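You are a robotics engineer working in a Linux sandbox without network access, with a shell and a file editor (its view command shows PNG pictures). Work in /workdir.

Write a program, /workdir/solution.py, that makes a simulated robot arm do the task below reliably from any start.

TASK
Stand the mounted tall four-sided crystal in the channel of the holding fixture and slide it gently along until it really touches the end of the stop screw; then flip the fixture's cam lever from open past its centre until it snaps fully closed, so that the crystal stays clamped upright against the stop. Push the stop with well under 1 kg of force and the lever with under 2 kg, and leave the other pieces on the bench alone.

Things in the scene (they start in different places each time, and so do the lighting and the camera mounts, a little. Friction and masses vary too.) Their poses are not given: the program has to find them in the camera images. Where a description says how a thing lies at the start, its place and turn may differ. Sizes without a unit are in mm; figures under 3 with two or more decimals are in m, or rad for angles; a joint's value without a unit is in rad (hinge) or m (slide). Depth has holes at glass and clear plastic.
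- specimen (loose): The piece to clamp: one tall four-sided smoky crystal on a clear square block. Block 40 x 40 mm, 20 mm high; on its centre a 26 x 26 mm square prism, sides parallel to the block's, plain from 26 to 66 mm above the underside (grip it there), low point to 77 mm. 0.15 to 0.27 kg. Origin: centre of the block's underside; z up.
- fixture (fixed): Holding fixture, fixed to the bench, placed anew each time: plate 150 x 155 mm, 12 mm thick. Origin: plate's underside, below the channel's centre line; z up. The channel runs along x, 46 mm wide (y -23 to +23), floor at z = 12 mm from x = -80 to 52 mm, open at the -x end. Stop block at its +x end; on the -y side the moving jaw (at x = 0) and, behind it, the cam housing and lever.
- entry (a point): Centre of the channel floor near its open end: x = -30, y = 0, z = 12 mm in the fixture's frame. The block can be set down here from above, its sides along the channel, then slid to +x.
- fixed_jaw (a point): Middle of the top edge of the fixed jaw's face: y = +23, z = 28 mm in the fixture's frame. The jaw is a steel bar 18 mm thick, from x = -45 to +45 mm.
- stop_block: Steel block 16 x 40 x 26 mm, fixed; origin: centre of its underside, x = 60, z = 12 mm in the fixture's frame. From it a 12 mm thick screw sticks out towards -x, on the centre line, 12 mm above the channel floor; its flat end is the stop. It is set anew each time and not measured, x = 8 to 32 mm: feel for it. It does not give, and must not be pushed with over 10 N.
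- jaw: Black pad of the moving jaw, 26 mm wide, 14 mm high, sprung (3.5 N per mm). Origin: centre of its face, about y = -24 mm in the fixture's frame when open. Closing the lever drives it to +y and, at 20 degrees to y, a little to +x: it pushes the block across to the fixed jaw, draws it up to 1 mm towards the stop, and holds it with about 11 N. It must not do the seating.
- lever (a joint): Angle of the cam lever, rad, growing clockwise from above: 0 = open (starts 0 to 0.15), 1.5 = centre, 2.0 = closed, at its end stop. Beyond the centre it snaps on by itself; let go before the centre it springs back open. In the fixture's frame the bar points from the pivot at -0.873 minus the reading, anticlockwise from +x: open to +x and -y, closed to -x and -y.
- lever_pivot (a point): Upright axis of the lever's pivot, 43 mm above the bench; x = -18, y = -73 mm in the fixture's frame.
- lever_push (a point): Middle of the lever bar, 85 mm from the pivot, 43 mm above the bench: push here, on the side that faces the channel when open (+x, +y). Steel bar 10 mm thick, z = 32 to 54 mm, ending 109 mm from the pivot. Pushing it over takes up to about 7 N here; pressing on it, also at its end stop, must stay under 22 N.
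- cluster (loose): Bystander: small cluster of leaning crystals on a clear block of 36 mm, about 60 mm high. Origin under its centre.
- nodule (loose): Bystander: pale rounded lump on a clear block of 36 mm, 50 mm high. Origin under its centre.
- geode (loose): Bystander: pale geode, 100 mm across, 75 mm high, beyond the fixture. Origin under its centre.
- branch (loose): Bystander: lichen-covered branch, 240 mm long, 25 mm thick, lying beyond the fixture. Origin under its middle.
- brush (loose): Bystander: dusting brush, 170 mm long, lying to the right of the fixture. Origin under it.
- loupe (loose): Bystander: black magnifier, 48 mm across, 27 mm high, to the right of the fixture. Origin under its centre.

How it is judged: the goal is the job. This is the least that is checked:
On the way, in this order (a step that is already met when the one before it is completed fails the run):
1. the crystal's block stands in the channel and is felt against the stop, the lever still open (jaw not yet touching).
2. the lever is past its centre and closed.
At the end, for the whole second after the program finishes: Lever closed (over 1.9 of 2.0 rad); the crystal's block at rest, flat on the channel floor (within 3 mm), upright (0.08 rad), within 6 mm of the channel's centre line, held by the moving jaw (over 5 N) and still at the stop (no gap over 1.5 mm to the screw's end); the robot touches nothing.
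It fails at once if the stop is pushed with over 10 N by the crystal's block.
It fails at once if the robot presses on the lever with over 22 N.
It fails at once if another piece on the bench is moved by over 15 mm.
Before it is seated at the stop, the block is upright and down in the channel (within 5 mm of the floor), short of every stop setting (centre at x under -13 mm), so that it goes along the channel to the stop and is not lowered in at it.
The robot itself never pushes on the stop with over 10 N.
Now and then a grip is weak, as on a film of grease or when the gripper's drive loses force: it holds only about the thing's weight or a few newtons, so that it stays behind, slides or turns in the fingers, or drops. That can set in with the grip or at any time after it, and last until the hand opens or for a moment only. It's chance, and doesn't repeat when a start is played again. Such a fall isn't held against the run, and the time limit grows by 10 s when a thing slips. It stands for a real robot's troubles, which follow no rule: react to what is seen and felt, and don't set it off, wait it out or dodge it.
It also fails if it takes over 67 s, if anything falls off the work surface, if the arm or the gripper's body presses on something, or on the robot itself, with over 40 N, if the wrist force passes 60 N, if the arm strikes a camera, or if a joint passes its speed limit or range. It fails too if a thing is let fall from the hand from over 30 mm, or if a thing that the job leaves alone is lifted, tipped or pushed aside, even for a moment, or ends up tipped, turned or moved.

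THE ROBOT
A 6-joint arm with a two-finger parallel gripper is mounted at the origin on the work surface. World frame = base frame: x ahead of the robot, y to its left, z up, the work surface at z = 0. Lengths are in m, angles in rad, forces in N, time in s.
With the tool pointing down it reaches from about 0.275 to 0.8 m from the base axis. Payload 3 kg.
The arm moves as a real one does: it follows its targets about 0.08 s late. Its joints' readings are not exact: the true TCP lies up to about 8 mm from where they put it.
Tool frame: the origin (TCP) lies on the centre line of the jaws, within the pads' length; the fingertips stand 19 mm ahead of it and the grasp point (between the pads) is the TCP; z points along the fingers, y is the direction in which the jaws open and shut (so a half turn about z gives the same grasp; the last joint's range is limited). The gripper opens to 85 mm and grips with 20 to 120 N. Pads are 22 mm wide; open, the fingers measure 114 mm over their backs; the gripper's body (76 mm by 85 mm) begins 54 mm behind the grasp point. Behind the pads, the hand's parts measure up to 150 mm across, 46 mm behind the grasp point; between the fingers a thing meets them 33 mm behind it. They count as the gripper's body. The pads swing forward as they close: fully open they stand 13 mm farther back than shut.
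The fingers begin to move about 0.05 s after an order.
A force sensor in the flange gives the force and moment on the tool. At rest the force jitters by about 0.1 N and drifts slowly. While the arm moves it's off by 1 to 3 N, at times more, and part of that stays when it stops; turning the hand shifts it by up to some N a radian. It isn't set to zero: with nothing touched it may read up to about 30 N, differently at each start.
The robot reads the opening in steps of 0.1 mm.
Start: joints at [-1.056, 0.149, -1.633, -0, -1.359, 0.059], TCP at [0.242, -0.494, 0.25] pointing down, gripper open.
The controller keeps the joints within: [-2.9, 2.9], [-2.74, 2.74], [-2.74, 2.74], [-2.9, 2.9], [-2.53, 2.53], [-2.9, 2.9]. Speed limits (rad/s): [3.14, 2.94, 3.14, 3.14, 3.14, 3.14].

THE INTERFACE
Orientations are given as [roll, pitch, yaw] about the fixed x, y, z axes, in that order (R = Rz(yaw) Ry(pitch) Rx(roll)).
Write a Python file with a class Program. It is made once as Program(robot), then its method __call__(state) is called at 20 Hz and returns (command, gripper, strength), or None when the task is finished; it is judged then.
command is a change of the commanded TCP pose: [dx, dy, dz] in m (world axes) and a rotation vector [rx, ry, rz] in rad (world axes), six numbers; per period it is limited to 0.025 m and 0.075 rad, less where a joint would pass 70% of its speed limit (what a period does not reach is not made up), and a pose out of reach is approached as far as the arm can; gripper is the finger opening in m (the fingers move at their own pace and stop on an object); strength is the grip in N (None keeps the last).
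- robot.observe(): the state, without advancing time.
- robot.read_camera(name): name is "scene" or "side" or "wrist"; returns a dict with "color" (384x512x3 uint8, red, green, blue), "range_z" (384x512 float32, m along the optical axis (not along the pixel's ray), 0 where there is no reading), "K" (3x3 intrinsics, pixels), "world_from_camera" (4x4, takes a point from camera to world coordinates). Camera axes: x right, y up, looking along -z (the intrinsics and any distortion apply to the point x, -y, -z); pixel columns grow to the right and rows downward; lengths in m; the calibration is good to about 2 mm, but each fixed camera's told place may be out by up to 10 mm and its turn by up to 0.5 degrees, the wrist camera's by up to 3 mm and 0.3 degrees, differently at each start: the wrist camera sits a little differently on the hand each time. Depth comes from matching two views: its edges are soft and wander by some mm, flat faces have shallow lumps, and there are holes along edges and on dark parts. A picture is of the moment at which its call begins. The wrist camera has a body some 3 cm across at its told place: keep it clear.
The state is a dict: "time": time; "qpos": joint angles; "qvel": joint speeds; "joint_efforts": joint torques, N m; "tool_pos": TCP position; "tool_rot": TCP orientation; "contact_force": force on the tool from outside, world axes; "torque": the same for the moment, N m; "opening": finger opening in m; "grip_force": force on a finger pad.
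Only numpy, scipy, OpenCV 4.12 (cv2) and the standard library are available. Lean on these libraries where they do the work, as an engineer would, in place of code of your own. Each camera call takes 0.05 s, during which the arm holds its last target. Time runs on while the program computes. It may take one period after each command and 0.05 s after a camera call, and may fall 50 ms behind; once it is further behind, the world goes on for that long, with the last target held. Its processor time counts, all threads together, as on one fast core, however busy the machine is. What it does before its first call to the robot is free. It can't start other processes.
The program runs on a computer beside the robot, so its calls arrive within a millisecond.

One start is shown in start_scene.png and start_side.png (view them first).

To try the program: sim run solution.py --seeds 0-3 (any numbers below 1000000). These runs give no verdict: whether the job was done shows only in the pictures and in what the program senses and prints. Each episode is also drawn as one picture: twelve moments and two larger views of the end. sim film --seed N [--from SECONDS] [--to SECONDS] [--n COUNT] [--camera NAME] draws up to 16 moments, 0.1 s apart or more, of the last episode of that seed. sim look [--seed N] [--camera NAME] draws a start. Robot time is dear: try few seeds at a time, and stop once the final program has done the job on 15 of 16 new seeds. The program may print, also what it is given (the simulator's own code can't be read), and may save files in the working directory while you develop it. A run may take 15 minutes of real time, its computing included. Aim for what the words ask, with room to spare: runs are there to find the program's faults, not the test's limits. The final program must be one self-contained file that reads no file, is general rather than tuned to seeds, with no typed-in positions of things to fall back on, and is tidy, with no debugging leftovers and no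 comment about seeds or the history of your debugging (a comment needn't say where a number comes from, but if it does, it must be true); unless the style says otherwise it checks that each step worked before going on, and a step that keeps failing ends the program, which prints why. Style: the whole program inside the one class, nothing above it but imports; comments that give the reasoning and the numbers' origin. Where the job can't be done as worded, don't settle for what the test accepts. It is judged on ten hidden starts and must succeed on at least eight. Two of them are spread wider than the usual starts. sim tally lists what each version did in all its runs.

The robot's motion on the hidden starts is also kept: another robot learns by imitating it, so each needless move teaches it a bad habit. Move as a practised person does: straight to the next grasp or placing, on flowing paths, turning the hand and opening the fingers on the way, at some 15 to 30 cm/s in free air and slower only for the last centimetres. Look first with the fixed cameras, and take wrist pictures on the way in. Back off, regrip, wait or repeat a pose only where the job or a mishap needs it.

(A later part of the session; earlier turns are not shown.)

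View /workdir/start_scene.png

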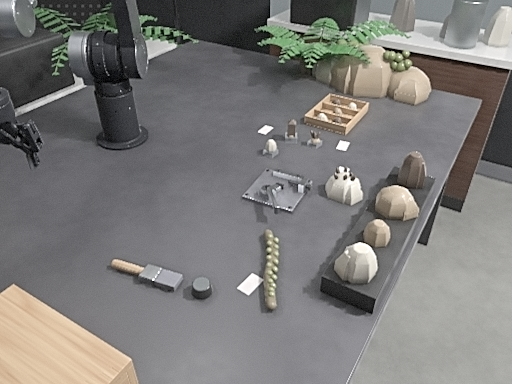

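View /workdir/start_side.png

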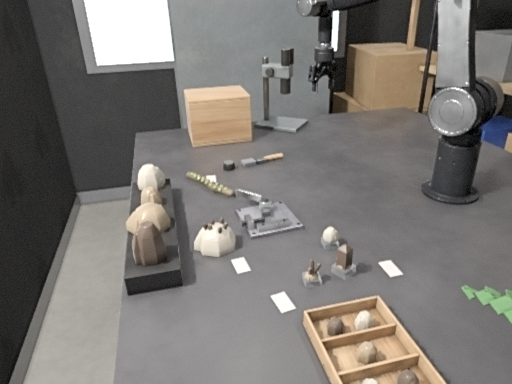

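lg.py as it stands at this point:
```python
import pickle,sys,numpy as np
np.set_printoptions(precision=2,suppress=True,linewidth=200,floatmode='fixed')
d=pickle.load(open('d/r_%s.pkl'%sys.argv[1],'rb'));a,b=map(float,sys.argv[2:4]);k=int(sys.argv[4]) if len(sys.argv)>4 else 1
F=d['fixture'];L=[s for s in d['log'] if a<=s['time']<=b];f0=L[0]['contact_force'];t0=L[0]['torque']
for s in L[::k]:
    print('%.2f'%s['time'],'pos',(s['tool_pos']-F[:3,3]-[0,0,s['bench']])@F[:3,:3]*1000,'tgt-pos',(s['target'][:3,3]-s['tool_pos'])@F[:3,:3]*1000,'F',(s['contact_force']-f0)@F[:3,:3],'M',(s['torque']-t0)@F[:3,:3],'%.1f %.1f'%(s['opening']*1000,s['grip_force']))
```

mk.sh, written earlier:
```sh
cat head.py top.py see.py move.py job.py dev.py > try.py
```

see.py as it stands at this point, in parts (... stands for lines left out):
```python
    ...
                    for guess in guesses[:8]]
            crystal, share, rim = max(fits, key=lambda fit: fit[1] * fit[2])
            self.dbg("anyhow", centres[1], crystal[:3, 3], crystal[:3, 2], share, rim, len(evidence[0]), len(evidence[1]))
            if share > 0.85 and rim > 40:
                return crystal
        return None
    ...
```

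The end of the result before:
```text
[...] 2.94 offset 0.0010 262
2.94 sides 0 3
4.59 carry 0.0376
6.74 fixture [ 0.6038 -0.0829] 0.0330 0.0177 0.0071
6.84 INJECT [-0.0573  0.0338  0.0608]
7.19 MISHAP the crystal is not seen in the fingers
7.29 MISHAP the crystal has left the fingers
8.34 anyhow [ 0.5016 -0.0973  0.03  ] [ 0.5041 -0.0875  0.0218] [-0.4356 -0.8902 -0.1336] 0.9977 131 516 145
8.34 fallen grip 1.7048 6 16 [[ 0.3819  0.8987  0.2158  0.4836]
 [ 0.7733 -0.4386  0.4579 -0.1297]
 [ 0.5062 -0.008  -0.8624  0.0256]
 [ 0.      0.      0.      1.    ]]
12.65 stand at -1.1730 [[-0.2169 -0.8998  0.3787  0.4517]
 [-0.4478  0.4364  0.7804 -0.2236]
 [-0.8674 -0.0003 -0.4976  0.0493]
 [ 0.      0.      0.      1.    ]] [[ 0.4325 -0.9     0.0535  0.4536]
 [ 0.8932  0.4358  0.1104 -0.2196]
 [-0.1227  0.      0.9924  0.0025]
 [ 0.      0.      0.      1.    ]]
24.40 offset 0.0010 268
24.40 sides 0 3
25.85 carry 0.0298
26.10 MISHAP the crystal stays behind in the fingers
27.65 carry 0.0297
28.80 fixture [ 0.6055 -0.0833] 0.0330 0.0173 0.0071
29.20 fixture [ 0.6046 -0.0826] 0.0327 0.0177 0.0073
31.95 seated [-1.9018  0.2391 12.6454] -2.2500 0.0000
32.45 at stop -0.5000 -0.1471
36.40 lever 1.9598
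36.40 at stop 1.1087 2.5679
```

```bash
cd /workdir; grep -A6 '^25.85' d/r_3595.txt; python3 lg.py 3595 25.7 26.5
sed -i 's/if share > 0.85 and rim > 40:/if share > 0.9 and rim > 60:  # the other mounts were seen to reach a share of 0.82/' see.py
cat > fin.sh <<'E'
cat head.py top.py job.py move.py helpers.py see.py | grep -v 'self\.dbg(' | sed -e :a -e '/^\n*$/{$d;N;ba' -e '}' > solution.py
E
python3 - <<'E'
s=open('job.py').read()
if not s.endswith('\n\n'): open('job.py','w').write(s+'\n')
E
sh fin.sh; sh mk.sh; cat solution.py | sed -n '1,420p'
```

```bash
cd /workdir; sed -n '421,$p' solution.py; awk 'length>125' solution.py
```

```text
25.85 carry 0.0298
26.10 held [ 0.005  -0.      0.0586] -0.0515 0.9975 158
26.10 MISHAP the crystal stays behind in the fingers
26.40 held [0.0005 0.0003 0.0783] 0.0002 1.0000 144
26.75 standing 0.9975 164 433 164
27.65 carry 0.0297
27.90 held [ 0.0003 -0.0003  0.0523] 0.0019 1.0000 145
25.70 pos [-153.59 -129.22   52.18] tgt-pos [-0.69 -1.46 -0.18] F [0.00 0.00 0.00] M [0.00 0.00 0.00] 40.1 0.0
25.75 pos [-153.52 -129.25   52.18] tgt-pos [-0.76 -1.42 -0.18] F [-0.07 -0.15 -0.12] M [ 0.00  0.01 -0.01] 32.7 0.0
25.80 pos [-153.51 -129.32   52.21] tgt-pos [-0.77 -1.35 -0.21] F [ 0.10 -2.20 -0.96] M [-0.13 -0.18 -0.01] 25.6 26.3
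25.85 pos [-153.50 -129.36   52.20] tgt-pos [-0.73 -1.24  1.54] F [0.79 1.70 1.06] M [ 0.40 -0.18 -0.02] 25.6 28.5
25.90 pos [-153.58 -129.47   52.18] tgt-pos [-0.56 -0.97  5.06] F [0.75 2.38 0.84] M [ 0.51 -0.21 -0.03] 25.6 28.5
25.95 pos [-153.66 -129.63   52.18] tgt-pos [-0.35 -0.59 10.30] F [0.73 2.04 1.19] M [ 0.51 -0.18 -0.02] 25.6 28.5
26.00 pos [-153.90 -129.76   52.53] tgt-pos [ 0.06 -0.16 16.94] F [ 0.62  0.14 -3.47] M [-0.01 -0.04 -0.00] 25.6 27.6
26.05 pos [-155.36 -129.29   54.81] tgt-pos [ 1.74 -0.27 22.92] F [ 0.19 -0.19 -3.98] M [-0.01 -0.02 -0.03] 25.6 25.7
26.10 pos [-157.63 -128.30   59.55] tgt-pos [ 4.01 -1.25 18.22] F [ 0.79 -0.16 -4.54] M [ 0.06  0.02 -0.04] 25.6 22.2
26.20 pos [-157.19 -128.50   73.83] tgt-pos [ 3.57 -1.06  3.94] F [ 0.46 -0.80 -0.36] M [-0.02  0.13 -0.03] 25.6 13.0
26.25 pos [-155.06 -129.44   77.51] tgt-pos [ 1.44 -0.11  0.27] F [-0.46 -0.69  0.13] M [-0.05  0.12 -0.03] 25.6 10.7
26.30 pos [-154.27 -129.79   78.46] tgt-pos [ 0.65  0.24 -0.68] F [-0.21 -0.77 -1.36] M [-0.06  0.14 -0.03] 25.6 9.8
26.35 pos [-154.23 -129.82   78.49] tgt-pos [ 0.61  0.27 -0.72] F [-0.99 -0.88 -0.59] M [-0.06  0.23 -0.02] 25.3 14.3
26.40 pos [-154.23 -129.82   78.45] tgt-pos [ 0.61  0.27 -0.72] F [-1.24 -0.90 -0.26] M [-0.06  0.23 -0.04] 25.3 16.2
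26.50 pos [-154.22 -129.82   78.46] tgt-pos [ 0.60  0.27 -0.73] F [-1.06 -0.80 -0.36] M [-0.07  0.23 -0.03] 25.3 16.3
from itertools import count
from types import SimpleNamespace

import cv2
import numpy as np
from scipy import ndimage
from scipy.optimize import least_squares
from scipy.spatial import cKDTree
from scipy.spatial.transform import Rotation


class Program:
    """Stands the crystal in the fixture, slides it to the stop and closes the cam lever.

    The job is one generator that sets a target pose and yields once a period. Positions are in
    the arm's told x and y and in height above the bench; only self.target and self.sent are in
    the told z, in which the bench lies at self.bench. Lengths are in m, forces in N."""

    class Failure(Exception):
        """The job cannot go on."""

    class Mishap(Exception):
        """A step went wrong in a way that another try may mend."""

    # The crystal and the fixture in their own frames, from the task's description; where the plate
    # lies around the channel was measured in wrist pictures. Boxes are x0, x1, y0, y1, z0, z1.
    BLOCK, BLOCK_TOP = 0.020, 0.020  # half width, height
    PRISM, PRISM_TOP, CRYSTAL_TOP = 0.013, 0.066, 0.077
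    PLATE = (-0.080, 0.070, -0.105, 0.050, 0.0, 0.012)
    FIXED_JAW = (-0.045, 0.045, 0.023, 0.041, 0.012, 0.028)
    STOP_BLOCK = (0.052, 0.068, -0.020, 0.020, 0.012, 0.038)
    FLOOR, SCREW_TOP, ENTRY = 0.012, 0.030, -0.030
    STOP_RANGE = (0.008, 0.032)
    PIVOT, LEVER_OPEN = np.array([-0.018, -0.073]), -0.873

    DT = 0.05
    TIP = 0.019  # fingertips ahead of the TCP
    # Gripped here, the fingertips (33 mm) are on the plain sides and the point is 8 mm short of the palm.
    GRIP_HEIGHT = 0.052
    GRIP = 22.0  # ample for 2.7 N of weight, and light, so that the pads give a little at the stop
    OPEN = 0.046  # 10 mm of room on each side of the prism
    FAST, ACCEL, TURN_RATE = 0.28, 0.7, 1.2  # m/s, m/s^2 and rad/s in free air
    # The hand carries the block's weight while it slides. The arm is too stiff to rest it lightly on
    # the floor, and pressed there it sticks and tips; the pictures give the height to about 0.5 mm.
    SKIM = 0.0012
    # Measured moment at the flange per newton of push on the block, in m. The moment tells a push
    # to 0.1 N, where the force reading wanders by 1 N and more as the arm moves.
    ARM = 0.2
    SLIP = 0.0025  # a shift in the fingers well beyond the pictures' scatter of under 1 mm

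    def __init__(self, robot):
        self.robot = robot
        self.state = robot.observe()
        self.target = self.tool_pose()
        self.sent = self.target.copy()
        self.velocity = np.zeros(3)
        self.opening, self.strength = self.state["opening"], self.GRIP
        self.zero, self.force_limit = self.state["contact_force"], np.inf
        self.bench = 0.0
        self.camera_offset = 0.0  # error of the wrist camera's told place along the tool's y
        self.fixture = None  # its pose
        self.stop = None  # x of the screw's end in the fixture's frame, as seen
        self.clutter = None  # the points of all that stands on the bench, bar the crystal
        self.picked = None  # where the crystal stood when it was last gripped
        self.held = None  # its pose in the tool frame while it is gripped
        self.snug = None  # the same, as it was when the grip was last taken to be good
        self.script = self.job()

    def __call__(self, state):
        self.state = state
        try:
            next(self.script)
        except StopIteration:
            return None
        except self.Failure as reason:
            print(f"Stopped: {reason}.")
            return None
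        # The arm does not make up what a period cannot reach, so a jump is paid out over several.
        shift = self.target[:3, 3] - self.sent[:3, 3]
        turn = Rotation.from_matrix(self.target[:3, :3] @ self.sent[:3, :3].T).as_rotvec()
        part = 1 / max(1, np.linalg.norm(shift) / 0.02, np.linalg.norm(turn) / 0.07)
        shift, turn = part * shift, part * turn
        self.sent = self.pose(self.sent[:3, 3] + shift, Rotation.from_rotvec(turn).as_matrix() @ self.sent[:3, :3])
        self.velocity = shift / self.DT
        return np.r_[shift, turn], self.opening, self.strength

    # ------------------------------------------------------------------ the job

    def job(self):
        near = self.survey()
        yield from self.persist(lambda again: self.seat(near, again), tries=8)
        yield from self.persist(lambda again: self.close_lever(), tries=3)
        print("The crystal is clamped against the stop.")

    def persist(self, step, tries):
        """Run a step, and again after a mishap; one that keeps failing ends the job."""
        for attempt in range(tries):
            try:
                return (yield from step(attempt > 0))
            except self.Mishap as mishap:
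                reason = mishap
                print(f"{self.state['time']:.1f} s: {reason}.")
                self.velocity, self.force_limit = np.zeros(3), np.inf
        raise self.Failure(f"{reason}, and {tries} tries have not done it")

    def seat(self, near, again):
        """Bring the crystal from wherever it is to stand against the stop."""
        if again:
            yield from self.recover()
        else:
            crystal = yield from self.approach(near)
            yield from self.grasp(crystal)
        yield from self.carry()
        free = yield from self.set_in()
        yield from self.slide(free)
        yield from self.release()

    def survey(self):
        """Find the fixture, and return the crystal's x and y; the fixed cameras give both to some 15 mm."""
        views = [self.look(name) for name in ("scene", "side")]
        points = np.vstack([self.bench_points(view) for view in views])
        # The search covers the arm's reach ahead of it, and every turn in steps of 10 degrees.
        share, self.fixture = self.match_fixture(points, np.array([0.45, 0]), 0.6, np.arange(36) * np.pi / 18, 0.006)
        if share < 0.3:
            raise self.Failure("the fixture is not to be seen")
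        spots = sorted(filter(None, map(self.spot_crystal, views)), key=lambda spot: spot[0])
        if not spots:
            raise self.Failure("the crystal is not to be seen")
        near = np.mean([xy for _, xy in spots if np.linalg.norm(xy - spots[0][1]) < 0.04], axis=0)
        self.clutter = points[(points[:, 2] > 0.008) & (np.linalg.norm(points[:, :2] - near, axis=1) > 0.04)]
        return near

    def approach(self, near):
        """Fly towards the crystal; returns its pose from a wrist picture taken on the way in."""
        self.opening = self.OPEN
        yield from self.follow([[*near, 0.16], [*near, 0.11]], self.downward(self.yaw_of(self.fixture)),
                               end_speed=0.15, leave=0.09, turned_by=0.1, blend=0.06)
        view = self.look("wrist")
        self.find_camera_offset(view)
        crystal = self.see_standing(view, near, 0.0)
        if crystal is None:
            raise self.Mishap("the crystal does not stand where it was expected")
        return self.choose_sides(view, crystal)

    def choose_sides(self, view, crystal):
        """Turn the crystal's frame so that y crosses the sides to grip: those that need the least
        turning at the fixture, unless something stands where a finger would come down."""
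        points = view.points[::2, ::2][view.valid[::2, ::2]]
        points = points[(points[:, 2] > crystal[2, 3] + 0.026) & (points[:, 2] < 0.095)]
        channel = self.yaw_of(self.fixture)
        nearest = self.square_to(crystal, channel)
        other = self.square_to(crystal, self.yaw_of(nearest) - np.copysign(np.pi / 2, self.yaw_of(nearest) - channel))

        def in_the_way(T):
            # The open fingers reach 38 mm from the centre and are 22 mm wide; 7 mm is added all round.
            x, y, _ = np.abs(self.to_local(T, points)).T
            return np.sum((x < 0.018) & (y > 0.024) & (y < 0.045))

        return other if in_the_way(nearest) > in_the_way(other) + 15 else nearest

    def grasp(self, crystal):
        """Come down along the crystal's axis, correcting by one more picture, and grip it."""
        turn = crystal[:3, :3] @ self.downward(0)
        yield from self.follow(self.to_world(crystal, [[0, 0, 0.14], [0, 0, 0.108]]), turn, end_speed=0.08, turned_by=0.01)
        view = self.look("wrist")
        seen = self.see_standing(view, crystal[:2, 3], crystal[2, 3]) if crystal[2, 2] > 0.998 else None
        if seen is not None:
            crystal = self.square_to(seen, self.yaw_of(crystal))
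        self.watch_force(12)
        yield from self.follow(self.to_world(crystal, [[0, 0, 0.09], [0, 0, self.GRIP_HEIGHT]]),
                               crystal[:3, :3] @ self.downward(0), speed=0.15, turned_by=0.025)
        yield from self.close_on(crystal, self.GRIP)

    def close_on(self, crystal, strength):
        """Shut the fingers, and check by their opening that they have the prism's flat sides."""
        self.opening, self.strength = 0.0, strength
        self.watch_force(30)
        for _ in range(16):
            before = self.state["opening"]
            yield from self.tick()
            if before - self.state["opening"] < 0.0005 and before < 2 * self.PRISM + 0.003:
                break
        if abs(self.state["opening"] - 2 * self.PRISM) > 0.003:
            raise self.Mishap("the fingers have not closed on the crystal's sides")
        self.picked = crystal[:3, 3]
        self.held = self.snug = np.linalg.inv(self.hand()) @ crystal

    def let_go(self):
        self.held, self.opening, self.force_limit = None, self.OPEN, np.inf
        for _ in range(10):
            yield from self.tick()
            if self.state["opening"] > 2 * self.PRISM + 0.004:
                break

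    def placing(self, x, z):
        """The tool's pose that has the held block upright at (x, 0, z) in the fixture's frame."""
        return self.fixture @ self.pose([x, 0, z], 0.0) @ np.linalg.inv(self.held)

    def carry(self):
        """Lift the crystal 22 mm clear of what is on the way and bring it over the channel's open end."""
        start, goal = self.hand()[:3, 3], self.placing(self.ENTRY - 0.018, 0.046)
        way = goal[:2, 3] - start[:2]
        offsets = self.clutter[:, :2] - start[:2]
        aside = offsets - np.clip(offsets @ way / (way @ way + 1e-9), 0, 1)[:, None] * way
        beneath = self.clutter[np.linalg.norm(aside, axis=1) < 0.05, 2]
        highest = np.sort(np.r_[np.full(5, self.FIXED_JAW[5]), beneath])[-5]  # single points are noise
        if highest > 0.04:  # the fixed cameras blur about 10 mm off the tops of the slim mounts
            highest += 0.01
        level = max(highest + 0.022 + self.GRIP_HEIGHT, start[2] + 0.035)
        self.watch_force(20)
        yield from self.follow([start + [0, 0, 0.03]], end_speed=0.12)
        if self.see_held(self.look("wrist")) > self.SLIP:
            raise self.Mishap("the crystal stays behind in the fingers")
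        yield from self.follow([[*start[:2], level], [*goal[:2, 3], level], goal[:3, 3]], goal[:3, :3],
                               speed=0.22, end_speed=0.12, leave=0.045, turned_by=0.05)
        view = self.look("wrist")
        self.see_held(view)
        _, self.fixture = self.match_fixture(view.points[::2, ::2][view.valid[::2, ::2]], self.fixture[:2, 3], 0.185,
                                             self.yaw_of(self.fixture) + np.arange(-3, 4) * 0.05, 0.003)
        self.see_fixture(view)

    def set_in(self):
        """Bring the block down into the channel at the entry; returns the push reading in free air.

        The last picture, 6 mm above the jaws, shows block and channel together, so the errors of
        the arm and of the camera's mount drop out, and so does any slip on the way. The block comes
        in on a forward slope: after a plumb descent the elbow would have to reverse for the slide,
        and while its friction holds it the block dips into the floor."""
        level = max(self.block_position()[2] - 0.01, 0.043)
        route = [self.placing(self.ENTRY + x, z)[:3, 3] for x, z in ((-0.02, level), (-0.012, 0.034))]
        yield from self.follow(route, self.placing(0, 0)[:3, :3], end_speed=0.05, turned_by=0.005)
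        view = self.look("wrist")
        self.see_held(view)
        self.see_fixture(view)
        self.snug = self.held
        self.watch_force(6)
        free = self.push_reading()
        level = self.FLOOR + self.SKIM
        route = [self.placing(self.ENTRY + x, z)[:3, 3] for x, z in ((-0.009, 0.029), (0, level + 0.001), (0.008, level))]
        yield from self.follow(route, self.placing(0, 0)[:3, :3], speed=0.045, end_speed=0.025, leave=0.001, turned_by=0.02)
        if self.held[2, 3] > self.GRIP_HEIGHT + 0.012:
            raise self.Mishap("the crystal has slid too far down to be pushed")
        return free

    def slide(self, free):
        """Slide the block along the channel until the stop is felt."""
        # The sight of the screw says where to slow down; unseen, it may be at its nearest setting.
        expected = (self.stop or self.STOP_RANGE[0]) - self.BLOCK
        self.watch_force(9)
        readings, pictured = [free] * 10, -np.inf
        for period in count():
            x, y, z = self.block_position()
            readings.append(self.push_reading())
            push = readings[-1] - np.median(readings[-30:])  # against the recent past, since it drifts
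            early = x < expected - 0.002
            if push > 2 and not early:
                break
            if push > 3:
                raise self.Mishap("the block has caught short of the stop")
            if x > self.STOP_RANGE[1] - self.BLOCK + 0.003:
                raise self.Mishap("the stop is not felt")
            # In a weak grip the block drags on the floor, or tips at the stop without pushing it.
            if (push > 0.4 and early or x > expected + 0.0015) and x > pictured + 0.002:
                pictured = x
                if self.see_held(self.look("wrist")) > self.SLIP / 2:
                    raise self.Mishap("the crystal turns in the fingers")
            # At 3 mm/s the push on the stop grows by about 1 N a period.
            speed = np.clip(2.4 * (expected - x - 0.0005), 0.003, 0.025)
            # Side and height are trimmed once the arm, which follows late, has come off the slope.
            errors = np.array([np.clip(y, -0.0008, 0.0008) - y, self.FLOOR + self.SKIM - z])
            trim = np.clip(1.5 * errors, -0.0015, 0.0015) * (period > 2)
            yield from self.step([speed, *trim])

        shift = self.see_held(self.look("wrist"))
        if shift > self.SLIP / 2 or self.block_position()[0] < expected - 0.001:
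            raise self.Mishap("the block does not sit firmly against the stop")

    def release(self):
        """Let the block settle on the floor and, while rising, see that it has stayed at the stop."""
        self.stop = self.block_position()[0] + self.BLOCK
        yield from self.let_go()
        here = self.target[:2, 3]
        yield from self.follow([[*here, 0.112]], end_speed=0.15)
        if not self.stands_at_stop(self.look("wrist")):
            raise self.Mishap("the crystal has come off the stop")

    def lever_push(self, angle, gap=0.0):
        """TCP position at which the shut fingers are gap short of the bar when it is at angle."""
        along = np.array([np.cos(self.LEVER_OPEN - angle), np.sin(self.LEVER_OPEN - angle)])
        across = np.array([-along[1], along[0]])
        # Half the bar, and the reach of the shut fingers' 22 x 29 mm section towards it.
        offset = 0.005 + np.abs(across) @ [0.011, 0.0145] + gap
        # Fingertips at 40 mm have 14 mm of the bar and pass over branch, brush and loupe.
        return self.to_world(self.fixture, [*(self.PIVOT + 0.085 * along + offset * across), 0.04 + self.TIP])

    def close_lever(self):
        """Push the lever round with the shut fingers and see that it has snapped home."""
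        over = 0.128  # the fingertips pass 20 mm above the crystal's point
        here, start = self.target[:2, 3].copy(), self.lever_push(0, 0.013)
        yield from self.follow([[*here, over], [*start[:2], over], start], self.downward(self.yaw_of(self.fixture)),
                               end_speed=self.FAST, leave=0.16, turned_by=0.16, blend=0.025)
        self.opening = 0.0
        self.watch_force(17)
        yield from self.follow([[*start[:2], over], start, self.lever_push(0)], end_speed=0.05)
        # 1.72 rad is well past the centre and leaves the fingers 24 mm short of the end stop.
        arc = [self.lever_push(angle) for angle in np.linspace(0.1, 1.72, 17)]
        yield from self.follow(arc, speed=0.09)
        # Withdraw upwards, a little towards the plate, from where lever and crystal are both in view.
        yield from self.follow([[*arc[-1][:2], 0.1], self.to_world(self.fixture, [-0.06, -0.1, 0.15])])
        view = self.look("wrist")
        angle = self.lever_angle(view)
        if angle is None or angle < 1.85:  # the picture reads the closed lever up to 0.08 rad short
            raise self.Mishap("the lever has not closed")
        if not self.stands_at_stop(view):
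            raise self.Failure("the lever is closed, but the crystal is not seen standing at the stop")

    # ------------------------------------------------------------------ mending mishaps

    def recover(self):
        """Have the crystal in a good grip again, wherever the mishap has left it."""
        if self.held is not None:
            yield from self.tick(5)
            self.see_held(self.look("wrist"))
            crystal = self.hand() @ self.held
            x, y, z = self.block_position()
            if abs(y) < 0.005 and -0.06 < x < 0.02 and z < self.FLOOR + 0.013:
                ground = self.FLOOR
            elif np.linalg.norm(crystal[:2, 3] - self.picked[:2]) < 0.012:
                ground = self.picked[2]
            else:
                # There is nothing safe beneath to put it on, so it is taken along as it now sits.
                self.snug = self.held
                return
            yield from self.put_down(ground)
            yield from self.tick(4)  # a tipped crystal rocks back
            seen = self.see_standing(self.look("wrist"), crystal[:2, 3], ground)
            if seen is not None:
                crystal = self.square_to(seen, self.yaw_of(crystal))
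                self.watch_force(12)
                yield from self.follow([self.to_world(crystal, [0, 0, self.GRIP_HEIGHT])],
                                       self.downward(self.yaw_of(crystal)), speed=0.08)
                yield from self.tick(3)
                yield from self.close_on(crystal, self.GRIP)
                return
        view, crystal = yield from self.search()
        if crystal[2, 2] > np.cos(0.45):
            crystal = self.choose_sides(view, crystal)
        else:
            spot = yield from self.stand_up(view, crystal)
            crystal = yield from self.approach(spot)
        yield from self.grasp(crystal)

    def put_down(self, ground):
        """Lower the held block until it meets what is beneath it, and let go."""
        self.watch_force(25)
        for _ in range(60):
            height = self.block_corners(self.hand() @ self.held)[:, 2].min() - ground
            if height < 0.0005 or self.force()[2] > 3.5:
                break
            yield from self.step([0, 0, -np.clip(2.5 * height, 0.008, 0.04)])
        yield from self.let_go()

    def search(self):
        """Rise and look for the crystal around the place where it was lost: (view, its pose)."""
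        self.held, self.opening = None, self.OPEN
        lost = self.hand()[:2, 3]
        yield from self.follow([[*self.target[:2, 3], max(self.hand()[2, 3], 0.14)]], end_speed=0.15)
        # The camera sees little behind the hand, so the hand keeps to the arm's side of the place.
        for back in (0.04, 0.13, -0.06):
            place = lost * (1 - back / np.linalg.norm(lost))
            yield from self.follow([[*place, 0.17]], self.downward(np.arctan2(lost[1], lost[0])))
            yield from self.settle()
            view = self.look("wrist")
            crystal = self.see_anyhow(view, lost)
            if crystal is not None:
                return view, crystal
        raise self.Failure("the crystal is lost")

    def stand_up(self, view, crystal):
        """Stand a fallen crystal on a free spot of the bench, and return the spot.

        The hand takes it leaning towards its point and sets it down leaning the other way, which
        shares the quarter turn so that the hand's body stays off the bench both times."""
        points = view.points[::2, ::2][view.valid[::2, ::2]]
        points = np.vstack([points[(points[:, 2] > 0.008) & (points[:, 2] < 0.1)],
                            self.clutter[np.linalg.norm(self.clutter[:, :2] - crystal[:2, 3], axis=1) > 0.12]])
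        local = self.to_local(crystal, points)
        own = (np.abs(local[:, :2]).max(axis=1) < np.where(local[:, 2] < 0.03, 0.026, 0.018)) & (np.abs(local[:, 2] - 0.038) < 0.045)
        others = points[~own]

        crystal, grip = self.plan_fallen_grip(crystal, others)
        self.watch_force(np.inf)
        back = self.to_world(grip, [0, 0, -0.06])
        yield from self.follow([[*back[:2], 0.14], back], grip[:3, :3], turned_by=0.02, turn_rate=0.8)
        yield from self.settle()
        self.watch_force(12)
        yield from self.follow([grip[:3, 3]], speed=0.06)
        yield from self.tick(3)
        yield from self.close_on(crystal, 2 * self.GRIP)  # lying, its weight twists it in the pads

        down = self.plan_standing(others)
        self.watch_force(np.inf)
        yield from self.follow([[*grip[:2, 3], 0.1]], speed=0.15, end_speed=0.1)
        yield from self.follow([[*grip[:2, 3], 0.15], [*down[:2, 3], 0.15], down[:3, 3] + [0, 0, 0.05]], down[:3, :3],
                               speed=0.2, turned_by=0.02, turn_rate=0.8)
        yield from self.settle()
        spot = (down @ self.held)[:2, 3]
        yield from self.put_down(0.0)
        yield from self.tick(4)
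        back = self.to_world(self.hand(), [0, 0, -0.07])
        yield from self.follow([back, [*back[:2], 0.16]], speed=0.15)
        yield from self.follow([[*back[:2], 0.2]], self.downward(self.yaw_of(self.fixture)), turn_rate=0.8)
        yield from self.settle()
        return spot

    def plan_fallen_grip(self, crystal, others):
        """The crystal's frame with y level, and the tool's pose that grips it clear of the others."""
        crystal = min((crystal @ self.pose([0, 0, 0], k * np.pi / 2) for k in range(4)), key=lambda T: T[2, 0])
        tilt = np.arccos(crystal[2, 2])  # x points down, so the crystal has fallen about +y
        outward = crystal[:2, 3] / np.linalg.norm(crystal[:2, 3])
```

```text
        # Leaning far towards the base would line the hand up with the forearm, where the wrist locks.
        most = 0.6 - 0.25 * max(0, -crystal[:2, 2] @ outward)
        plans = []
        for lean in np.linspace(min(most, tilt), 0.33, 3):
            turn = crystal[:3, :3] @ Rotation.from_rotvec([0, lean - tilt, 0]).as_matrix() @ self.downward(0)
            if turn[:2, 0] @ outward < 0:  # of the two equal grips, the one the last joint can reach
                turn = turn @ np.diag([-1, -1, 1])
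            for up in np.arange(0, 0.018, 0.002):  # the pads' ends must clear the bench
                for height in (self.GRIP_HEIGHT, 0.046, 0.058):
                    grip = self.pose(self.to_world(crystal, [-up, 0, height]), turn)
                    # A few hits are only the blur around the crystal's own edges.
                    plans.append((max(self.collisions(grip, others, 0.002), 6), len(plans), grip))
        hits, _, grip = min(plans)
        if hits > 10:
            raise self.Failure("the fallen crystal lies where the fingers cannot get at it")
        return crystal, grip

    def plan_standing(self, others):
        """The nearest tool pose that stands the held crystal on the bare bench with the hand clear."""
        hand = self.hand()
        # Beyond 1.05 rad of lean the camera would near the bench. The crystal is then put down on
        # an edge, up to 0.35 rad from upright, and rights itself: it topples only from about 0.5.
        lean = np.arctan2(-self.held[2, 0], -self.held[2, 2])
        rest = Rotation.from_rotvec([0, np.clip(lean, -1.05, 1.05) - lean, 0]).as_matrix()
        tree = cKDTree(others[:, :2])
        plans = []
        for offset in np.mgrid[-0.21:0.22:0.03, -0.21:0.22:0.03].reshape(2, -1).T:
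            spot = hand[:2, 3] + offset
            if not 0.38 < np.linalg.norm(spot) < 0.65 or len(tree.query_ball_point(spot, 0.065)) > 3:
                continue
            for side in (-1, 1):  # leaning across the line from the base keeps the wrist well bent
                crystal = self.pose([*spot, 0], np.arctan2(spot[1], spot[0]) + side * np.pi / 2) @ self.pose([0, 0, 0], rest)
                crystal[2, 3] -= self.block_corners(crystal)[:, 2].min()
                tool = crystal @ np.linalg.inv(self.held)
                swing = Rotation.from_matrix(tool[:3, :3] @ hand[:3, :3].T).magnitude()
                plans.append((np.linalg.norm(offset) + 0.2 * swing, tool))
        for _, tool in sorted(plans, key=lambda plan: plan[0]):
            if not any(self.collisions(tool @ self.pose([0, 0, -back], 0.0), others, 0.012) for back in (0, 0.06)):
                return tool
        raise self.Failure("there is no free spot on which to stand the crystal up")

    def collisions(self, tool, points, margin):
        """How many of the points, and of its own corners against the bench, the open hand would hit."""
        inner = self.OPEN / 2
        # Fingers, their links, body and arm, and camera, from the sizes told for the hand.
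        boxes = np.array([(-0.011, 0.011, inner, inner + 0.015, -0.02, self.TIP),
                          (-0.011, 0.011, -inner - 0.015, -inner, -0.02, self.TIP),
                          (-0.02, 0.02, -0.05, 0.05, -0.033, -0.02),
                          (-0.02, 0.02, -0.075, 0.075, -0.06, -0.033),
                          (-0.043, 0.043, -0.043, 0.043, -0.3, -0.054),
                          (0.05, 0.09, 0.005, 0.045, -0.145, -0.105)]).reshape(-1, 3, 2) + [-margin, margin]
        p = self.to_local(tool, points[np.linalg.norm(points - tool[:3, 3], axis=1) < 0.3])[:, None]
        hits = ((p > boxes[..., 0]) & (p < boxes[..., 1])).all(axis=2).any(axis=1).sum()
        lowest = tool[2, 3] + (boxes * tool[2, :3, None]).min(axis=2).sum(axis=1)
        return hits + 100 * np.sum(lowest < 0)

    # ------------------------------------------------------------------ moving

    def follow(self, route, turn=None, speed=FAST, end_speed=0.0, leave=0.0, turned_by=0.0, blend=0.04,
               turn_rate=TURN_RATE):
        """Flow from the present motion through route (heights above the bench), rounding its corners.

        The hand comes round to turn with turned_by metres to go. The move is handed on at end_speed
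        with leave metres to go, so that the next one continues it without a stop."""
        corners = [self.target[:3, 3].copy()] + [np.asarray(p) + [0, 0, self.bench] for p in route]
        pace = np.linalg.norm(self.velocity)
        if pace > 0.01:
            lead = min(0.15 * pace, 0.35 * np.linalg.norm(corners[1] - corners[0]))
            corners.insert(1, corners[0] + self.velocity / pace * lead)
        path, t = [corners[0]], np.linspace(0, 1, 16)[:, None]
        for i, (a, b, c) in enumerate(zip(corners, corners[1:], corners[2:])):
            before = b + (a - b) * min(1 if i == 0 else 0.5, blend / (np.linalg.norm(a - b) + 1e-9))
            after = b + (c - b) * min(0.5, blend / (np.linalg.norm(c - b) + 1e-9))
            path += list((1 - t) ** 2 * before + 2 * t * (1 - t) * b + t ** 2 * after)
        path = np.array(path + corners[-1:])
        along = np.r_[0, np.cumsum(np.linalg.norm(np.diff(path, axis=0), axis=1) + 1e-9)]
        length = along[-1]
        marks, spacing = np.linspace(0, length, int(length / 0.002) + 4, retstep=True)

        def point(s):
            return np.stack([np.interp(s, along, column) for column in path.T], axis=-1)

        start = self.target[:3, :3].copy()
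        swing = np.zeros(3) if turn is None else Rotation.from_matrix(turn @ start.T).as_rotvec()
        turn_length = max(length - turned_by, 0.3 * length)

        def turned(s):
            return (1 - np.cos(np.pi * np.minimum(s / turn_length, 1))) / 2

        # The speed at each mark is limited by the bend, by the hand's turning and by the braking to come.
        bend = np.linalg.norm(np.diff(point(marks), 2, axis=0), axis=1) / spacing ** 2
        limit = np.minimum(speed, np.sqrt(1.5 * self.ACCEL / (np.pad(bend, 1) + 1e-6)))
        limit = np.minimum(limit, turn_rate / (np.linalg.norm(swing) * np.gradient(turned(marks), spacing) + 1e-6))
        handover = marks >= length - leave - 1e-9
        limit[handover] = np.minimum(limit[handover], max(end_speed, 0.005))
        braking = 2 * self.ACCEL * marks
        limit = np.sqrt(np.minimum.accumulate((limit ** 2 + braking)[::-1])[::-1] - braking)

        s = 0.0
        while s < length - leave - 1e-6:
            pace = min(pace + self.ACCEL * self.DT, np.interp(s + pace * self.DT / 2, marks, limit))
            pace = max(pace, 0.005)
            if end_speed and s > 0 and s + pace * self.DT > length:
                return
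            s = min(s + pace * self.DT, length)
            self.target = self.pose(point(s), Rotation.from_rotvec(swing * turned(s)).as_matrix() @ start)
            yield from self.tick()

    def tick(self, count=1):
        """Let periods pass, watching the grip and the wrist force."""
        for _ in range(count):
            yield
            if self.held is not None and self.state["opening"] < 2 * self.PRISM - 0.003:
                self.held = None
                raise self.Mishap("the crystal has left the fingers")
            if np.linalg.norm(self.force()) > self.force_limit:
                self.target, self.force_limit = self.tool_pose(), np.inf
                raise self.Mishap("the hand has met something")

    def settle(self):
        """Come to rest, and make up any motion that the joints' speed limits have cut short."""
        for _ in range(3):
            yield from self.tick(4)
            error = np.linalg.inv(self.sent) @ self.tool_pose()
            if np.linalg.norm(error[:3, 3]) < 0.005 and Rotation.from_matrix(error[:3, :3]).magnitude() < 0.02:
                return
            self.sent = self.tool_pose()
            yield from self.tick(8)
        raise self.Failure("the arm does not reach the pose it needs")

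    def step(self, velocity):
        """One period at a velocity given in the fixture's axes."""
        self.target[:3, 3] += self.fixture[:3, :3] @ velocity * self.DT
        yield from self.tick()

    def watch_force(self, limit):
        """Zero the force, whose offset wanders as the arm moves, and set the most that is expected."""
        self.zero, self.force_limit = self.state["contact_force"], limit

    def force(self):
        """Force on the tool since it was zeroed, in the fixture's axes."""
        return (self.state["contact_force"] - self.zero) @ self.fixture[:3, :3]

    def push_reading(self):
        """How hard the block pushes along the channel, plus the sensor's offset."""
        return self.state["torque"] @ self.fixture[:3, 1] / self.ARM

    # ------------------------------------------------------------------ geometry

    @staticmethod
    def pose(position, turn):
        """4 x 4 pose from a position and a rotation matrix or a yaw angle."""
        T = np.eye(4)
        T[:3, :3] = Rotation.from_rotvec([0, 0, turn]).as_matrix() if np.ndim(turn) == 0 else turn
        T[:3, 3] = position
        return T

    @staticmethod
    def to_world(T, points):
        return np.asarray(points) @ T[:3, :3].T + T[:3, 3]

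    @staticmethod
    def to_local(T, points):
        return (np.asarray(points) - T[:3, 3]) @ T[:3, :3]

    @staticmethod
    def yaw_of(T):
        return np.arctan2(T[1, 0], T[0, 0])

    def tool_pose(self):
        return self.pose(self.state["tool_pos"], Rotation.from_euler("xyz", self.state["tool_rot"]).as_matrix())

    def hand(self):
        """The tool's pose with z as the height above the bench."""
        return self.pose([0, 0, -self.bench], 0.0) @ self.tool_pose()

    def block_position(self):
        """Where the centre of the held block's underside is in the fixture's frame."""
        return self.to_local(self.fixture, (self.hand() @ self.held)[:3, 3])

    @staticmethod
    def downward(yaw):
        return Rotation.from_euler("xyz", [np.pi, 0, yaw]).as_matrix()

    def square_to(self, crystal, yaw):
        """The crystal's pose, turned by the quarter turns that bring it nearest to yaw."""
        return crystal @ self.pose([0, 0, 0], np.round((yaw - self.yaw_of(crystal)) / (np.pi / 2)) * np.pi / 2)

    # ------------------------------------------------------------------ seeing

    def look(self, name):
        """Take a depth picture and level it, so that z is the height above the bench.

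        The told camera poses are out by millimetres and tenths of a degree; the bench is in
        every picture and takes out the errors of height and tilt."""
        self.state = self.robot.observe()
        picture = self.robot.read_camera(name)
        depth, K, camera = picture["range_z"], picture["K"], picture["world_from_camera"]
        tool = self.tool_pose()
        if name == "wrist":
            camera = self.pose(-self.camera_offset * tool[:3, 1], 0.0) @ camera
        rays = np.empty(depth.shape + (3,), np.float32)
        rays[..., 0] = (np.arange(depth.shape[1]) - K[0, 2]) / K[0, 0]
        rays[..., 1] = (K[1, 2] - np.arange(depth.shape[0]))[:, None] / K[1, 1]
        rays[..., 2] = -1
        local, valid = rays * depth[..., None], depth > 0

        sample = self.to_world(camera, local[::5, ::5][valid[::5, ::5]])
        sample = sample[(np.abs(sample[:, 2]) < 0.03) & (np.hypot(sample[:, 0], sample[:, 1]) < 0.9)]
        if len(sample) < 200:
            raise self.Failure(f"the {name} camera does not see the bench")
        terms = np.c_[sample[:, :2], np.ones(len(sample))]
        plane = np.array([0, 0, np.percentile(sample[:, 2], 30)])
        for band in (0.006, 0.004, 0.003):
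            flat = np.abs(terms @ plane - sample[:, 2]) < band
            plane = np.linalg.lstsq(terms[flat], sample[flat, 2], rcond=None)[0]

        # The wrist picture is turned about the TCP, which keeps what is near the fingers in place.
        hub = tool[:3, 3] if name == "wrist" else sample.mean(axis=0)
        bench = plane @ [hub[0], hub[1], 1]
        tilt = Rotation.from_rotvec([-plane[1], plane[0], 0]).as_matrix()
        levelling = self.pose(hub - tilt @ hub - [0, 0, bench], tilt)
        camera = levelling @ camera
        if name == "wrist":
            self.bench = bench
        return SimpleNamespace(points=cv2.transform(local, camera[:3]), valid=valid, K=K,
                               camera=camera, tool=levelling @ tool)

    def find_camera_offset(self, view):
        """Find the wrist camera's sideways error from the pad that faces it, so that grips are centred."""
        x, y, z = self.to_local(view.tool, view.points[view.valid & (view.points[..., 2] > view.tool[2, 3] - 0.02)]).T
        off = y + self.state["opening"] / 2
        pad = (np.abs(x) < 0.006) & (np.abs(z - 0.002) < 0.008) & (np.abs(off) < 0.006)
        if pad.sum() > 50:
            self.camera_offset += np.median(off[pad])

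    def pixels(self, view, points):
        """Column and row at which a view shows the points."""
        p = self.to_local(view.camera, points)
        return (view.K[0, 2] - view.K[0, 0] * p[..., 0] / p[..., 2],
                view.K[1, 2] + view.K[1, 1] * p[..., 1] / p[..., 2])

    @staticmethod
    def rays(view, u, v):
        """Directions of the rays through pixels."""
        K = view.K
        return np.c_[(u - K[0, 2]) / K[0, 0], (K[1, 2] - v) / K[1, 1], -np.ones_like(u)] @ view.camera[:3, :3].T

    def bench_points(self, view):
        """The points of a fixed camera's view that lie on or above the bench within the arm's reach."""
        p = view.points[view.valid]
        reach = np.hypot(p[:, 0], p[:, 1])
        return p[(p[:, 0] > 0.1) & (reach > 0.25) & (reach < 0.85) & (p[:, 2] > -0.01) & (p[:, 2] < 0.15)]

    def spot_crystal(self, view):
        """Where a fixed camera sees the standing crystal, and how badly that fits (None: nowhere).

        It is the one slim thing of 77 mm: the geode is as tall but wide, the other mounts are
        60 mm at most, and only the mounts stand on a block that leaves a hole in the depth."""
        points = self.bench_points(view)
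        upper = points[points[:, 2] > 0.04]
        tops = upper[(upper[:, 2] > 0.064) & (upper[:, 2] < 0.09)]
        tree, found = cKDTree(upper[:, :2]), []
        while len(tops):
            peak = tops[np.argmax(tops[:, 2])]
            tops = tops[np.linalg.norm(tops[:, :2] - peak[:2], axis=1) > 0.03]
            around = upper[tree.query_ball_point(peak[:2], 0.045)]
            slim = np.linalg.norm(around[:, :2] - peak[:2], axis=1) < 0.027
            head = around[slim & (around[:, 2] > 0.06)]
            if len(head) < 12:
                continue
            centre = np.median(head[:, :2], axis=0)
            u, v = np.rint(self.pixels(view, [*centre, 0.01])).astype(int)
            hole = ~view.valid[max(v - 6, 0):v + 7, max(u - 6, 0):u + 7]
            misfit = (abs(np.percentile(around[:, 2], 98) - self.CRYSTAL_TOP) / 0.012
                      + 4 * np.mean(~slim) + (hole.sum() < 20))
< truncated lines 277-288 >
...[inside, 0], storey] = 1
        seen /= np.maximum(seen.sum(axis=2, keepdims=True), 1)

        half = int(0.15 / cell)
        gy, gx = np.mgrid[-half:half + 1, -half:half + 1] * cell
        best = (-np.inf, None)
        for yaw in yaws:
            x, y = np.cos(yaw) * gx + np.sin(yaw) * gy, np.cos(yaw) * gy - np.sin(yaw) * gx

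            def covers(box, rim=0.0):
                return (x > box[0] - rim) & (x < box[1] + rim) & (y > box[2] - rim) & (y < box[3] + rim)

            plan = np.zeros(gx.shape + (3,), np.float32)
            plan[covers(self.PLATE, 0.015)] = (1, -1, -0.5)
            plan[covers(self.PLATE)] = (-1, 1, -0.5)
            # The cam housing, about 20 mm around the pivot, tells the plate's sides apart.
            cam = np.hypot(x - self.PIVOT[0], y - self.PIVOT[1]) < 0.02
            plan[covers(self.FIXED_JAW) | covers(self.STOP_BLOCK) | cam] = (-2, -2, 3)
            _, score, _, corner = cv2.minMaxLoc(cv2.matchTemplate(seen, plan, cv2.TM_CCORR))
            score /= plan.max(axis=2).sum()
            if score > best[0]:
                best = (score, self.pose([*(centre - span + (np.array(corner) + half + 0.5) * cell), 0], yaw))
        return best

    def find_steps(self, view, starts, outward, low, high, reach):
        """How far outward of each start (x, y) the height drops from high to low; nan if it doesn't.

        The depth is blurred evenly across an edge, so the edge is where it is half way down. That
        is half way up a wall that faces the camera, and at the top edge of one that does not."""
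        facing = np.sum((view.camera[:2, 3] - starts) * outward, axis=1) > 0
        offsets = np.linspace(-reach, reach, int(reach / 0.00025) + 1)
        line = np.empty((len(starts), len(offsets), 3))
        line[..., :2] = starts[:, None] + offsets[:, None] * outward[:, None]
        line[..., 2] = np.where(facing, (low + high) / 2, high)[:, None]
        u, v = (a.astype(np.float32) for a in self.pixels(view, line))
        height = cv2.remap(np.where(view.valid, view.points[..., 2], np.nan), u, v, cv2.INTER_LINEAR,
                           borderValue=np.nan)
        share = (height - np.reshape(low, (-1, 1))) / np.reshape(high - low, (-1, 1))
        clean = (np.abs(share[:, 0] - 1) < 0.25) & (np.abs(share[:, -1]) < 0.25) & (np.isnan(share).mean(axis=1) < 0.25)
        last_high = np.where(share > 0.5, offsets, -reach).max(axis=1)
        first_low = np.where(share <= 0.5, offsets, reach).min(axis=1)
        return np.where(clean, (last_high + first_low) / 2, np.nan)

    def fit_fixture(self, view, fixture):
        """Refine a pose that is good to some 4 mm on the edges of plate, fixed jaw and stop block."""
        edges = []
        for x0, x1, y0, y1, low, high in (self.PLATE, self.FIXED_JAW, self.STOP_BLOCK):
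            for x in np.arange(x0 + 0.004, x1 - 0.003, 0.002):
                edges += [(x, y0, 0, -1, low, high), (x, y1, 0, 1, low, high)]
            for y in np.arange(y0 + 0.004, y1 - 0.003, 0.002):
                edges += [(x0, y, -1, 0, low, high), (x1, y, 1, 0, low, high)]
        x, y, nx, ny, low, high = np.array(edges).T
        terms = np.c_[nx, ny, x * ny - y * nx]
        for reach in (0.007, 0.005):
            turn = fixture[:2, :2].T
            gaps = self.find_steps(view, np.c_[x, y] @ turn + fixture[:2, 3], np.c_[nx, ny] @ turn, low, high, reach)
            seen = np.isfinite(gaps)
            if min(np.sum(seen & (nx != 0)), np.sum(seen & (ny != 0))) < 20:
                return None
            shift = least_squares(lambda p: terms[seen] @ p - gaps[seen], np.zeros(3), lambda p: terms[seen],
                                  loss="soft_l1", f_scale=0.0007, gtol=None).x
            fixture = fixture @ self.pose([shift[0], shift[1], 0], shift[2])
        return fixture

    def screw_end(self, view):
        """x of the screw's end in the fixture's frame, or None if it is hidden."""
        starts = self.to_world(self.fixture, [[0.02, y, 0] for y in (-0.002, -0.001, 0, 0.001, 0.002)])
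        back = np.tile(-self.fixture[:2, 0], (len(starts), 1))
        gaps = self.find_steps(view, starts[:, :2], back, self.FLOOR, self.SCREW_TOP, 0.019)
        return 0.02 - np.nanmedian(gaps) if np.isfinite(gaps).sum() >= 2 else None

    def lever_angle(self, view):
        """The lever's reading, from the top of its bar (z = 54 mm), or None if it is hidden."""
        p = self.to_local(self.fixture, view.points[view.valid & (np.abs(view.points[..., 2] - 0.054) < 0.004)])
        arm = p[:, :2] - self.PIVOT
        radius = np.linalg.norm(arm, axis=1)
        angle = (self.LEVER_OPEN - np.arctan2(arm[:, 1], arm[:, 0]) + 1) % (2 * np.pi) - 1
        bar = (radius > 0.035) & (radius < 0.1) & (angle > -0.3) & (angle < 2.3)
        return np.median(angle[bar]) if bar.sum() > 40 else None

    def block_corners(self, crystal):
        b = self.BLOCK
        return self.to_world(crystal, [[x, y, z] for x in (-b, b) for y in (-b, b) for z in (0, self.BLOCK_TOP)])

    def prism_distance(self, p):
        """Signed distance of points in the crystal's frame from its sides and its point."""
        out = np.maximum(np.abs(p[..., 0]), np.abs(p[..., 1])) - self.PRISM
        return np.maximum(out, (out + p[..., 2] - self.PRISM_TOP) / np.sqrt(2))

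    def outline_distance(self, crystal, eye, rays):
        """Signed distance by which rays from the eye pass the block; zero on its outline."""
        d = rays @ crystal[:3, :3]
        o = self.to_local(crystal, eye) - [0, 0, self.BLOCK_TOP / 2]
        normals = np.cross(d[:, None], np.eye(3))
        normals /= np.linalg.norm(normals, axis=2, keepdims=True) + 1e-9
        return (np.abs(normals @ o) - np.abs(normals) @ [self.BLOCK, self.BLOCK, self.BLOCK_TOP / 2]).max(axis=1)

    def crystal_evidence(self, view, centre, radius, backdrop):
        """Surface points near centre, and rays along the rim of the clear block's hole in the depth.

        Only the rim against things lower than backdrop is the block's own outline."""
        u, v = np.rint(self.pixels(view, centre)).astype(int)
        size = int(1.2 * radius * view.K[0, 0] / np.linalg.norm(centre - view.camera[:3, 3]))
        v0, u0 = max(v - size, 0), max(u - size, 0)
        window = np.s_[v0:max(v + size, 0), u0:max(u + size, 0)]
        points, valid = view.points[window], view.valid[window]
        if min(valid.shape) < 8:
            return np.empty((0, 3)), np.empty((0, 3))
        hole = ndimage.binary_opening(~valid, np.ones((3, 3)))
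        low = valid & (points[..., 2] < backdrop)
        across = np.argwhere(hole[:, 1:] & low[:, :-1] | hole[:, :-1] & low[:, 1:]) + [0, 0.5]
        down = np.argwhere(hole[1:] & low[:-1] | hole[:-1] & low[1:]) + [0.5, 0]
        v, u = (np.vstack([across, down]) + [v0, u0]).T
        rays = self.rays(view, u, v)
        # Points on a jump in depth hang in the air between two surfaces.
        jump = cv2.morphologyEx(np.ascontiguousarray(points[..., 2]), cv2.MORPH_GRADIENT, np.ones((3, 3)))
        points = points[valid & (jump < 0.009) & (points[..., 2] > 0.004)]
        points = points[np.linalg.norm(points - centre, axis=1) < radius]
        # Leave out the fingers: whatever is beside the gap between them and not beyond their tips.
        p = self.to_local(view.tool, points)
        fingers = (np.abs(p[:, 1]) > self.state["opening"] / 2 - 0.004) & (p[:, 2] < self.TIP + 0.004)
        # And the fixture, on which a fallen crystal may lie; the cam reaches 28 mm from its pivot.
        p = self.to_local(self.fixture, points)
        steel = (np.linalg.norm(p[:, :2] - self.PIVOT, axis=1) < 0.028) & (p[:, 2] < 0.056)
        for box in (self.PLATE, self.FIXED_JAW, self.STOP_BLOCK):
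            steel |= ((p > np.array(box[::2]) - 0.003) & (p < np.array(box[1::2]) + 0.003)).all(axis=1)
        points = points[~fingers & ~steel]
        return points[::max(len(points) // 400, 1)], rays[::max(len(rays) // 150, 1)]

    def fit_crystal(self, view, evidence, crystal, free, gates=(0.008, 0.003)):
        """Fit the crystal's pose: (pose, share of its points that agree, length of outline that agrees).

        free picks from the shifts along and turns about its own x, y, z, around its grip point."""
        points, rays = evidence
        eye, hub = view.camera[:3, 3], np.array([0, 0, self.GRIP_HEIGHT])

        def moved(values):
            change = np.zeros(6)
            change[free] = values
            turn = cv2.Rodrigues(change[3:])[0]
            return crystal @ self.pose(change[:3] + hub - turn @ hub, turn)

        def errors(T, points, rays):
            return self.prism_distance(self.to_local(T, points)), self.outline_distance(T, eye, rays)

        def on_prism(T):
            # Below 28 mm the prism is bedded in a lump of rock.
            p = self.to_local(T, points)
            return points[(p[:, 2] > 0.028) & (self.prism_distance(p) < 0.01)]

        for gate in gates:
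            body = on_prism(crystal)
            off_body, off_rim = errors(crystal, body, rays)
            body, rim = body[np.abs(off_body) < gate], rays[np.abs(off_rim) < gate]
            if len(body) < 30:
                return crystal, 0.0, 0
            # The outline is sharp to a pixel, the surface is lumpy: it gets a third of the weight.
            weight = np.r_[np.full(len(body), 1 / 3), np.ones(len(rim))] * 1000
            crystal = moved(least_squares(lambda p: weight * np.concatenate(errors(moved(p), body, rim)),
                                          np.zeros(len(free)), loss="soft_l1", f_scale=0.4, max_nfev=8,
                                          x_scale=np.array([1, 1, 1, 30, 30, 30])[free] * 0.003).x)
        off_body, off_rim = errors(crystal, on_prism(crystal), rays)
        return crystal, np.sum(np.abs(off_body) < 0.002) / max(len(off_body), 60), np.sum(np.abs(off_rim) < 0.001)

    def see_standing(self, view, near, ground):
        """Pose of the crystal if it stands at height ground within 4 cm of near (x, y), else None."""
        points = view.points[::2, ::2][view.valid[::2, ::2]]
        head = points[(np.abs(points[:, 2] - ground - 0.073) < 0.006)
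                      & (np.linalg.norm(points[:, :2] - near, axis=1) < 0.04)]
        if len(head) < 20:
            return None
        base = np.r_[np.median(head[:, :2], axis=0), ground]
        evidence = self.crystal_evidence(view, base + [0, 0, 0.038], 0.055, ground + 0.005)

        def misfit(T):
            errors = np.r_[self.prism_distance(self.to_local(T, evidence[0])),
                           self.outline_distance(T, view.camera[:3, 3], evidence[1])]
            return np.minimum(np.abs(errors), 0.004).sum()

        guess = min((self.pose(base, yaw) for yaw in np.arange(9) * np.pi / 18), key=misfit)
        crystal, share, rim = self.fit_crystal(view, evidence, guess, [0, 1, 5])
        return crystal if share > 0.7 and rim > 25 else None

    def see_anyhow(self, view, near):
        """Pose of the crystal however it lies, or None: tried at each hole in the depth, nearest first."""
        labels, _ = ndimage.label(ndimage.binary_opening(~view.valid, np.ones((5, 5))))
        index = 1 + np.flatnonzero(np.bincount(labels.ravel())[1:] > 200)
        v, u = np.reshape(ndimage.center_of_mass(labels > 0, labels, index), (-1, 2)).T
        eye = view.camera[:3, 3]
        # Guesses: the block's centre on the ray through the hole at three heights, turned every way.
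        blocks = [eye + np.outer(np.array([0.015, 0.03, 0.045]) - eye[2], ray / ray[2]) for ray in self.rays(view, u, v)]
        turns = Rotation.from_euler("ZYZ", np.radians(np.mgrid[0:360:15, 0:136:15, 0:90:30].reshape(3, -1).T)).as_matrix()
        for centres in sorted(blocks, key=lambda centres: np.linalg.norm(centres[1, :2] - near)):
            evidence = self.crystal_evidence(view, centres[1], 0.085, self.FLOOR + 0.004)
            p = (evidence[0][::2] - centres[:, None])[:, None] @ turns + [0, 0, self.BLOCK_TOP / 2]
            scores = (np.maximum(0.006 - np.abs(self.prism_distance(p)), 0) * (p[..., 2] > 0.026)).sum(axis=2)
            # Of the guesses that best fit the surface, those that best fit the outline are refined.
            guesses = [self.pose(centres[i] - turns[j][:, 2] * self.BLOCK_TOP / 2, turns[j])
                       for i, j in zip(*np.unravel_index(np.argsort(-scores, axis=None)[:30], scores.shape))]
            guesses.sort(key=lambda T: np.minimum(np.abs(self.outline_distance(T, eye, evidence[1])), 0.008).sum())
            fits = [self.fit_crystal(view, evidence, guess, list(range(6)), gates=(0.012, 0.006, 0.003))
                    for guess in guesses[:8]]
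            crystal, share, rim = max(fits, key=lambda fit: fit[1] * fit[2])
            if share > 0.9 and rim > 60:  # the other mounts were seen to reach a share of 0.82
                return crystal
        return None

    def see_held(self, view):
        """Measure the crystal in the fingers; returns how far its block has shifted there."""
        fits = []
        for drop in (0, 0.01, 0.02):  # it may have slid down by more than one fit reaches
            guess = view.tool @ self.held @ self.pose([0, 0, -drop], 0.0)
            evidence = self.crystal_evidence(view, self.to_world(guess, [0, 0, 0.035]), 0.06, guess[2, 3] + 0.005)
            fits.append(self.fit_crystal(view, evidence, guess, [0, 1, 2, 4]))
            if fits[-1][1] > 0.9 and fits[-1][2] > 40:
                break
        crystal, share, rim = max(fits, key=lambda fit: fit[1] + min(fit[2], 40) / 100)
        if share < 0.9:  # caught again by its very top, it can sit askew between the pads
            crystal, share, rim = self.fit_crystal(view, evidence, crystal, list(range(6)))
        if share < 0.6:
            raise self.Mishap("the crystal is not seen in the fingers")
        self.held = np.linalg.inv(view.tool) @ crystal
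        return np.linalg.norm((self.held - self.snug)[[0, 2], 3])

    def see_fixture(self, view):
        """Measure the fixture and its screw in a wrist picture."""
        fixture = self.fit_fixture(view, self.fixture)
        if fixture is None:
            raise self.Mishap("the fixture's edges are not to be seen")
        self.fixture = fixture
        self.stop = self.screw_end(view) or self.stop

    def stands_at_stop(self, view):
        """Whether the crystal stands in the channel where the stop was felt."""
        seat = self.stop - self.BLOCK
        crystal = self.see_standing(view, self.to_world(self.fixture, [seat, 0, 0])[:2], self.FLOOR)
        if crystal is None:
            return False
        x, y, _ = self.to_local(self.fixture, crystal[:3, 3])
        # A picture from the rising hand reads about 0.7 mm short, so this allows a gap of 1.3 mm.
        return x > seat - 0.002 and abs(y) < 0.006
        own = (np.abs(local[:, :2]).max(axis=1) < np.where(local[:, 2] < 0.03, 0.026, 0.018)) & (np.abs(local[:, 2] - 0.038) < 0.045)
```

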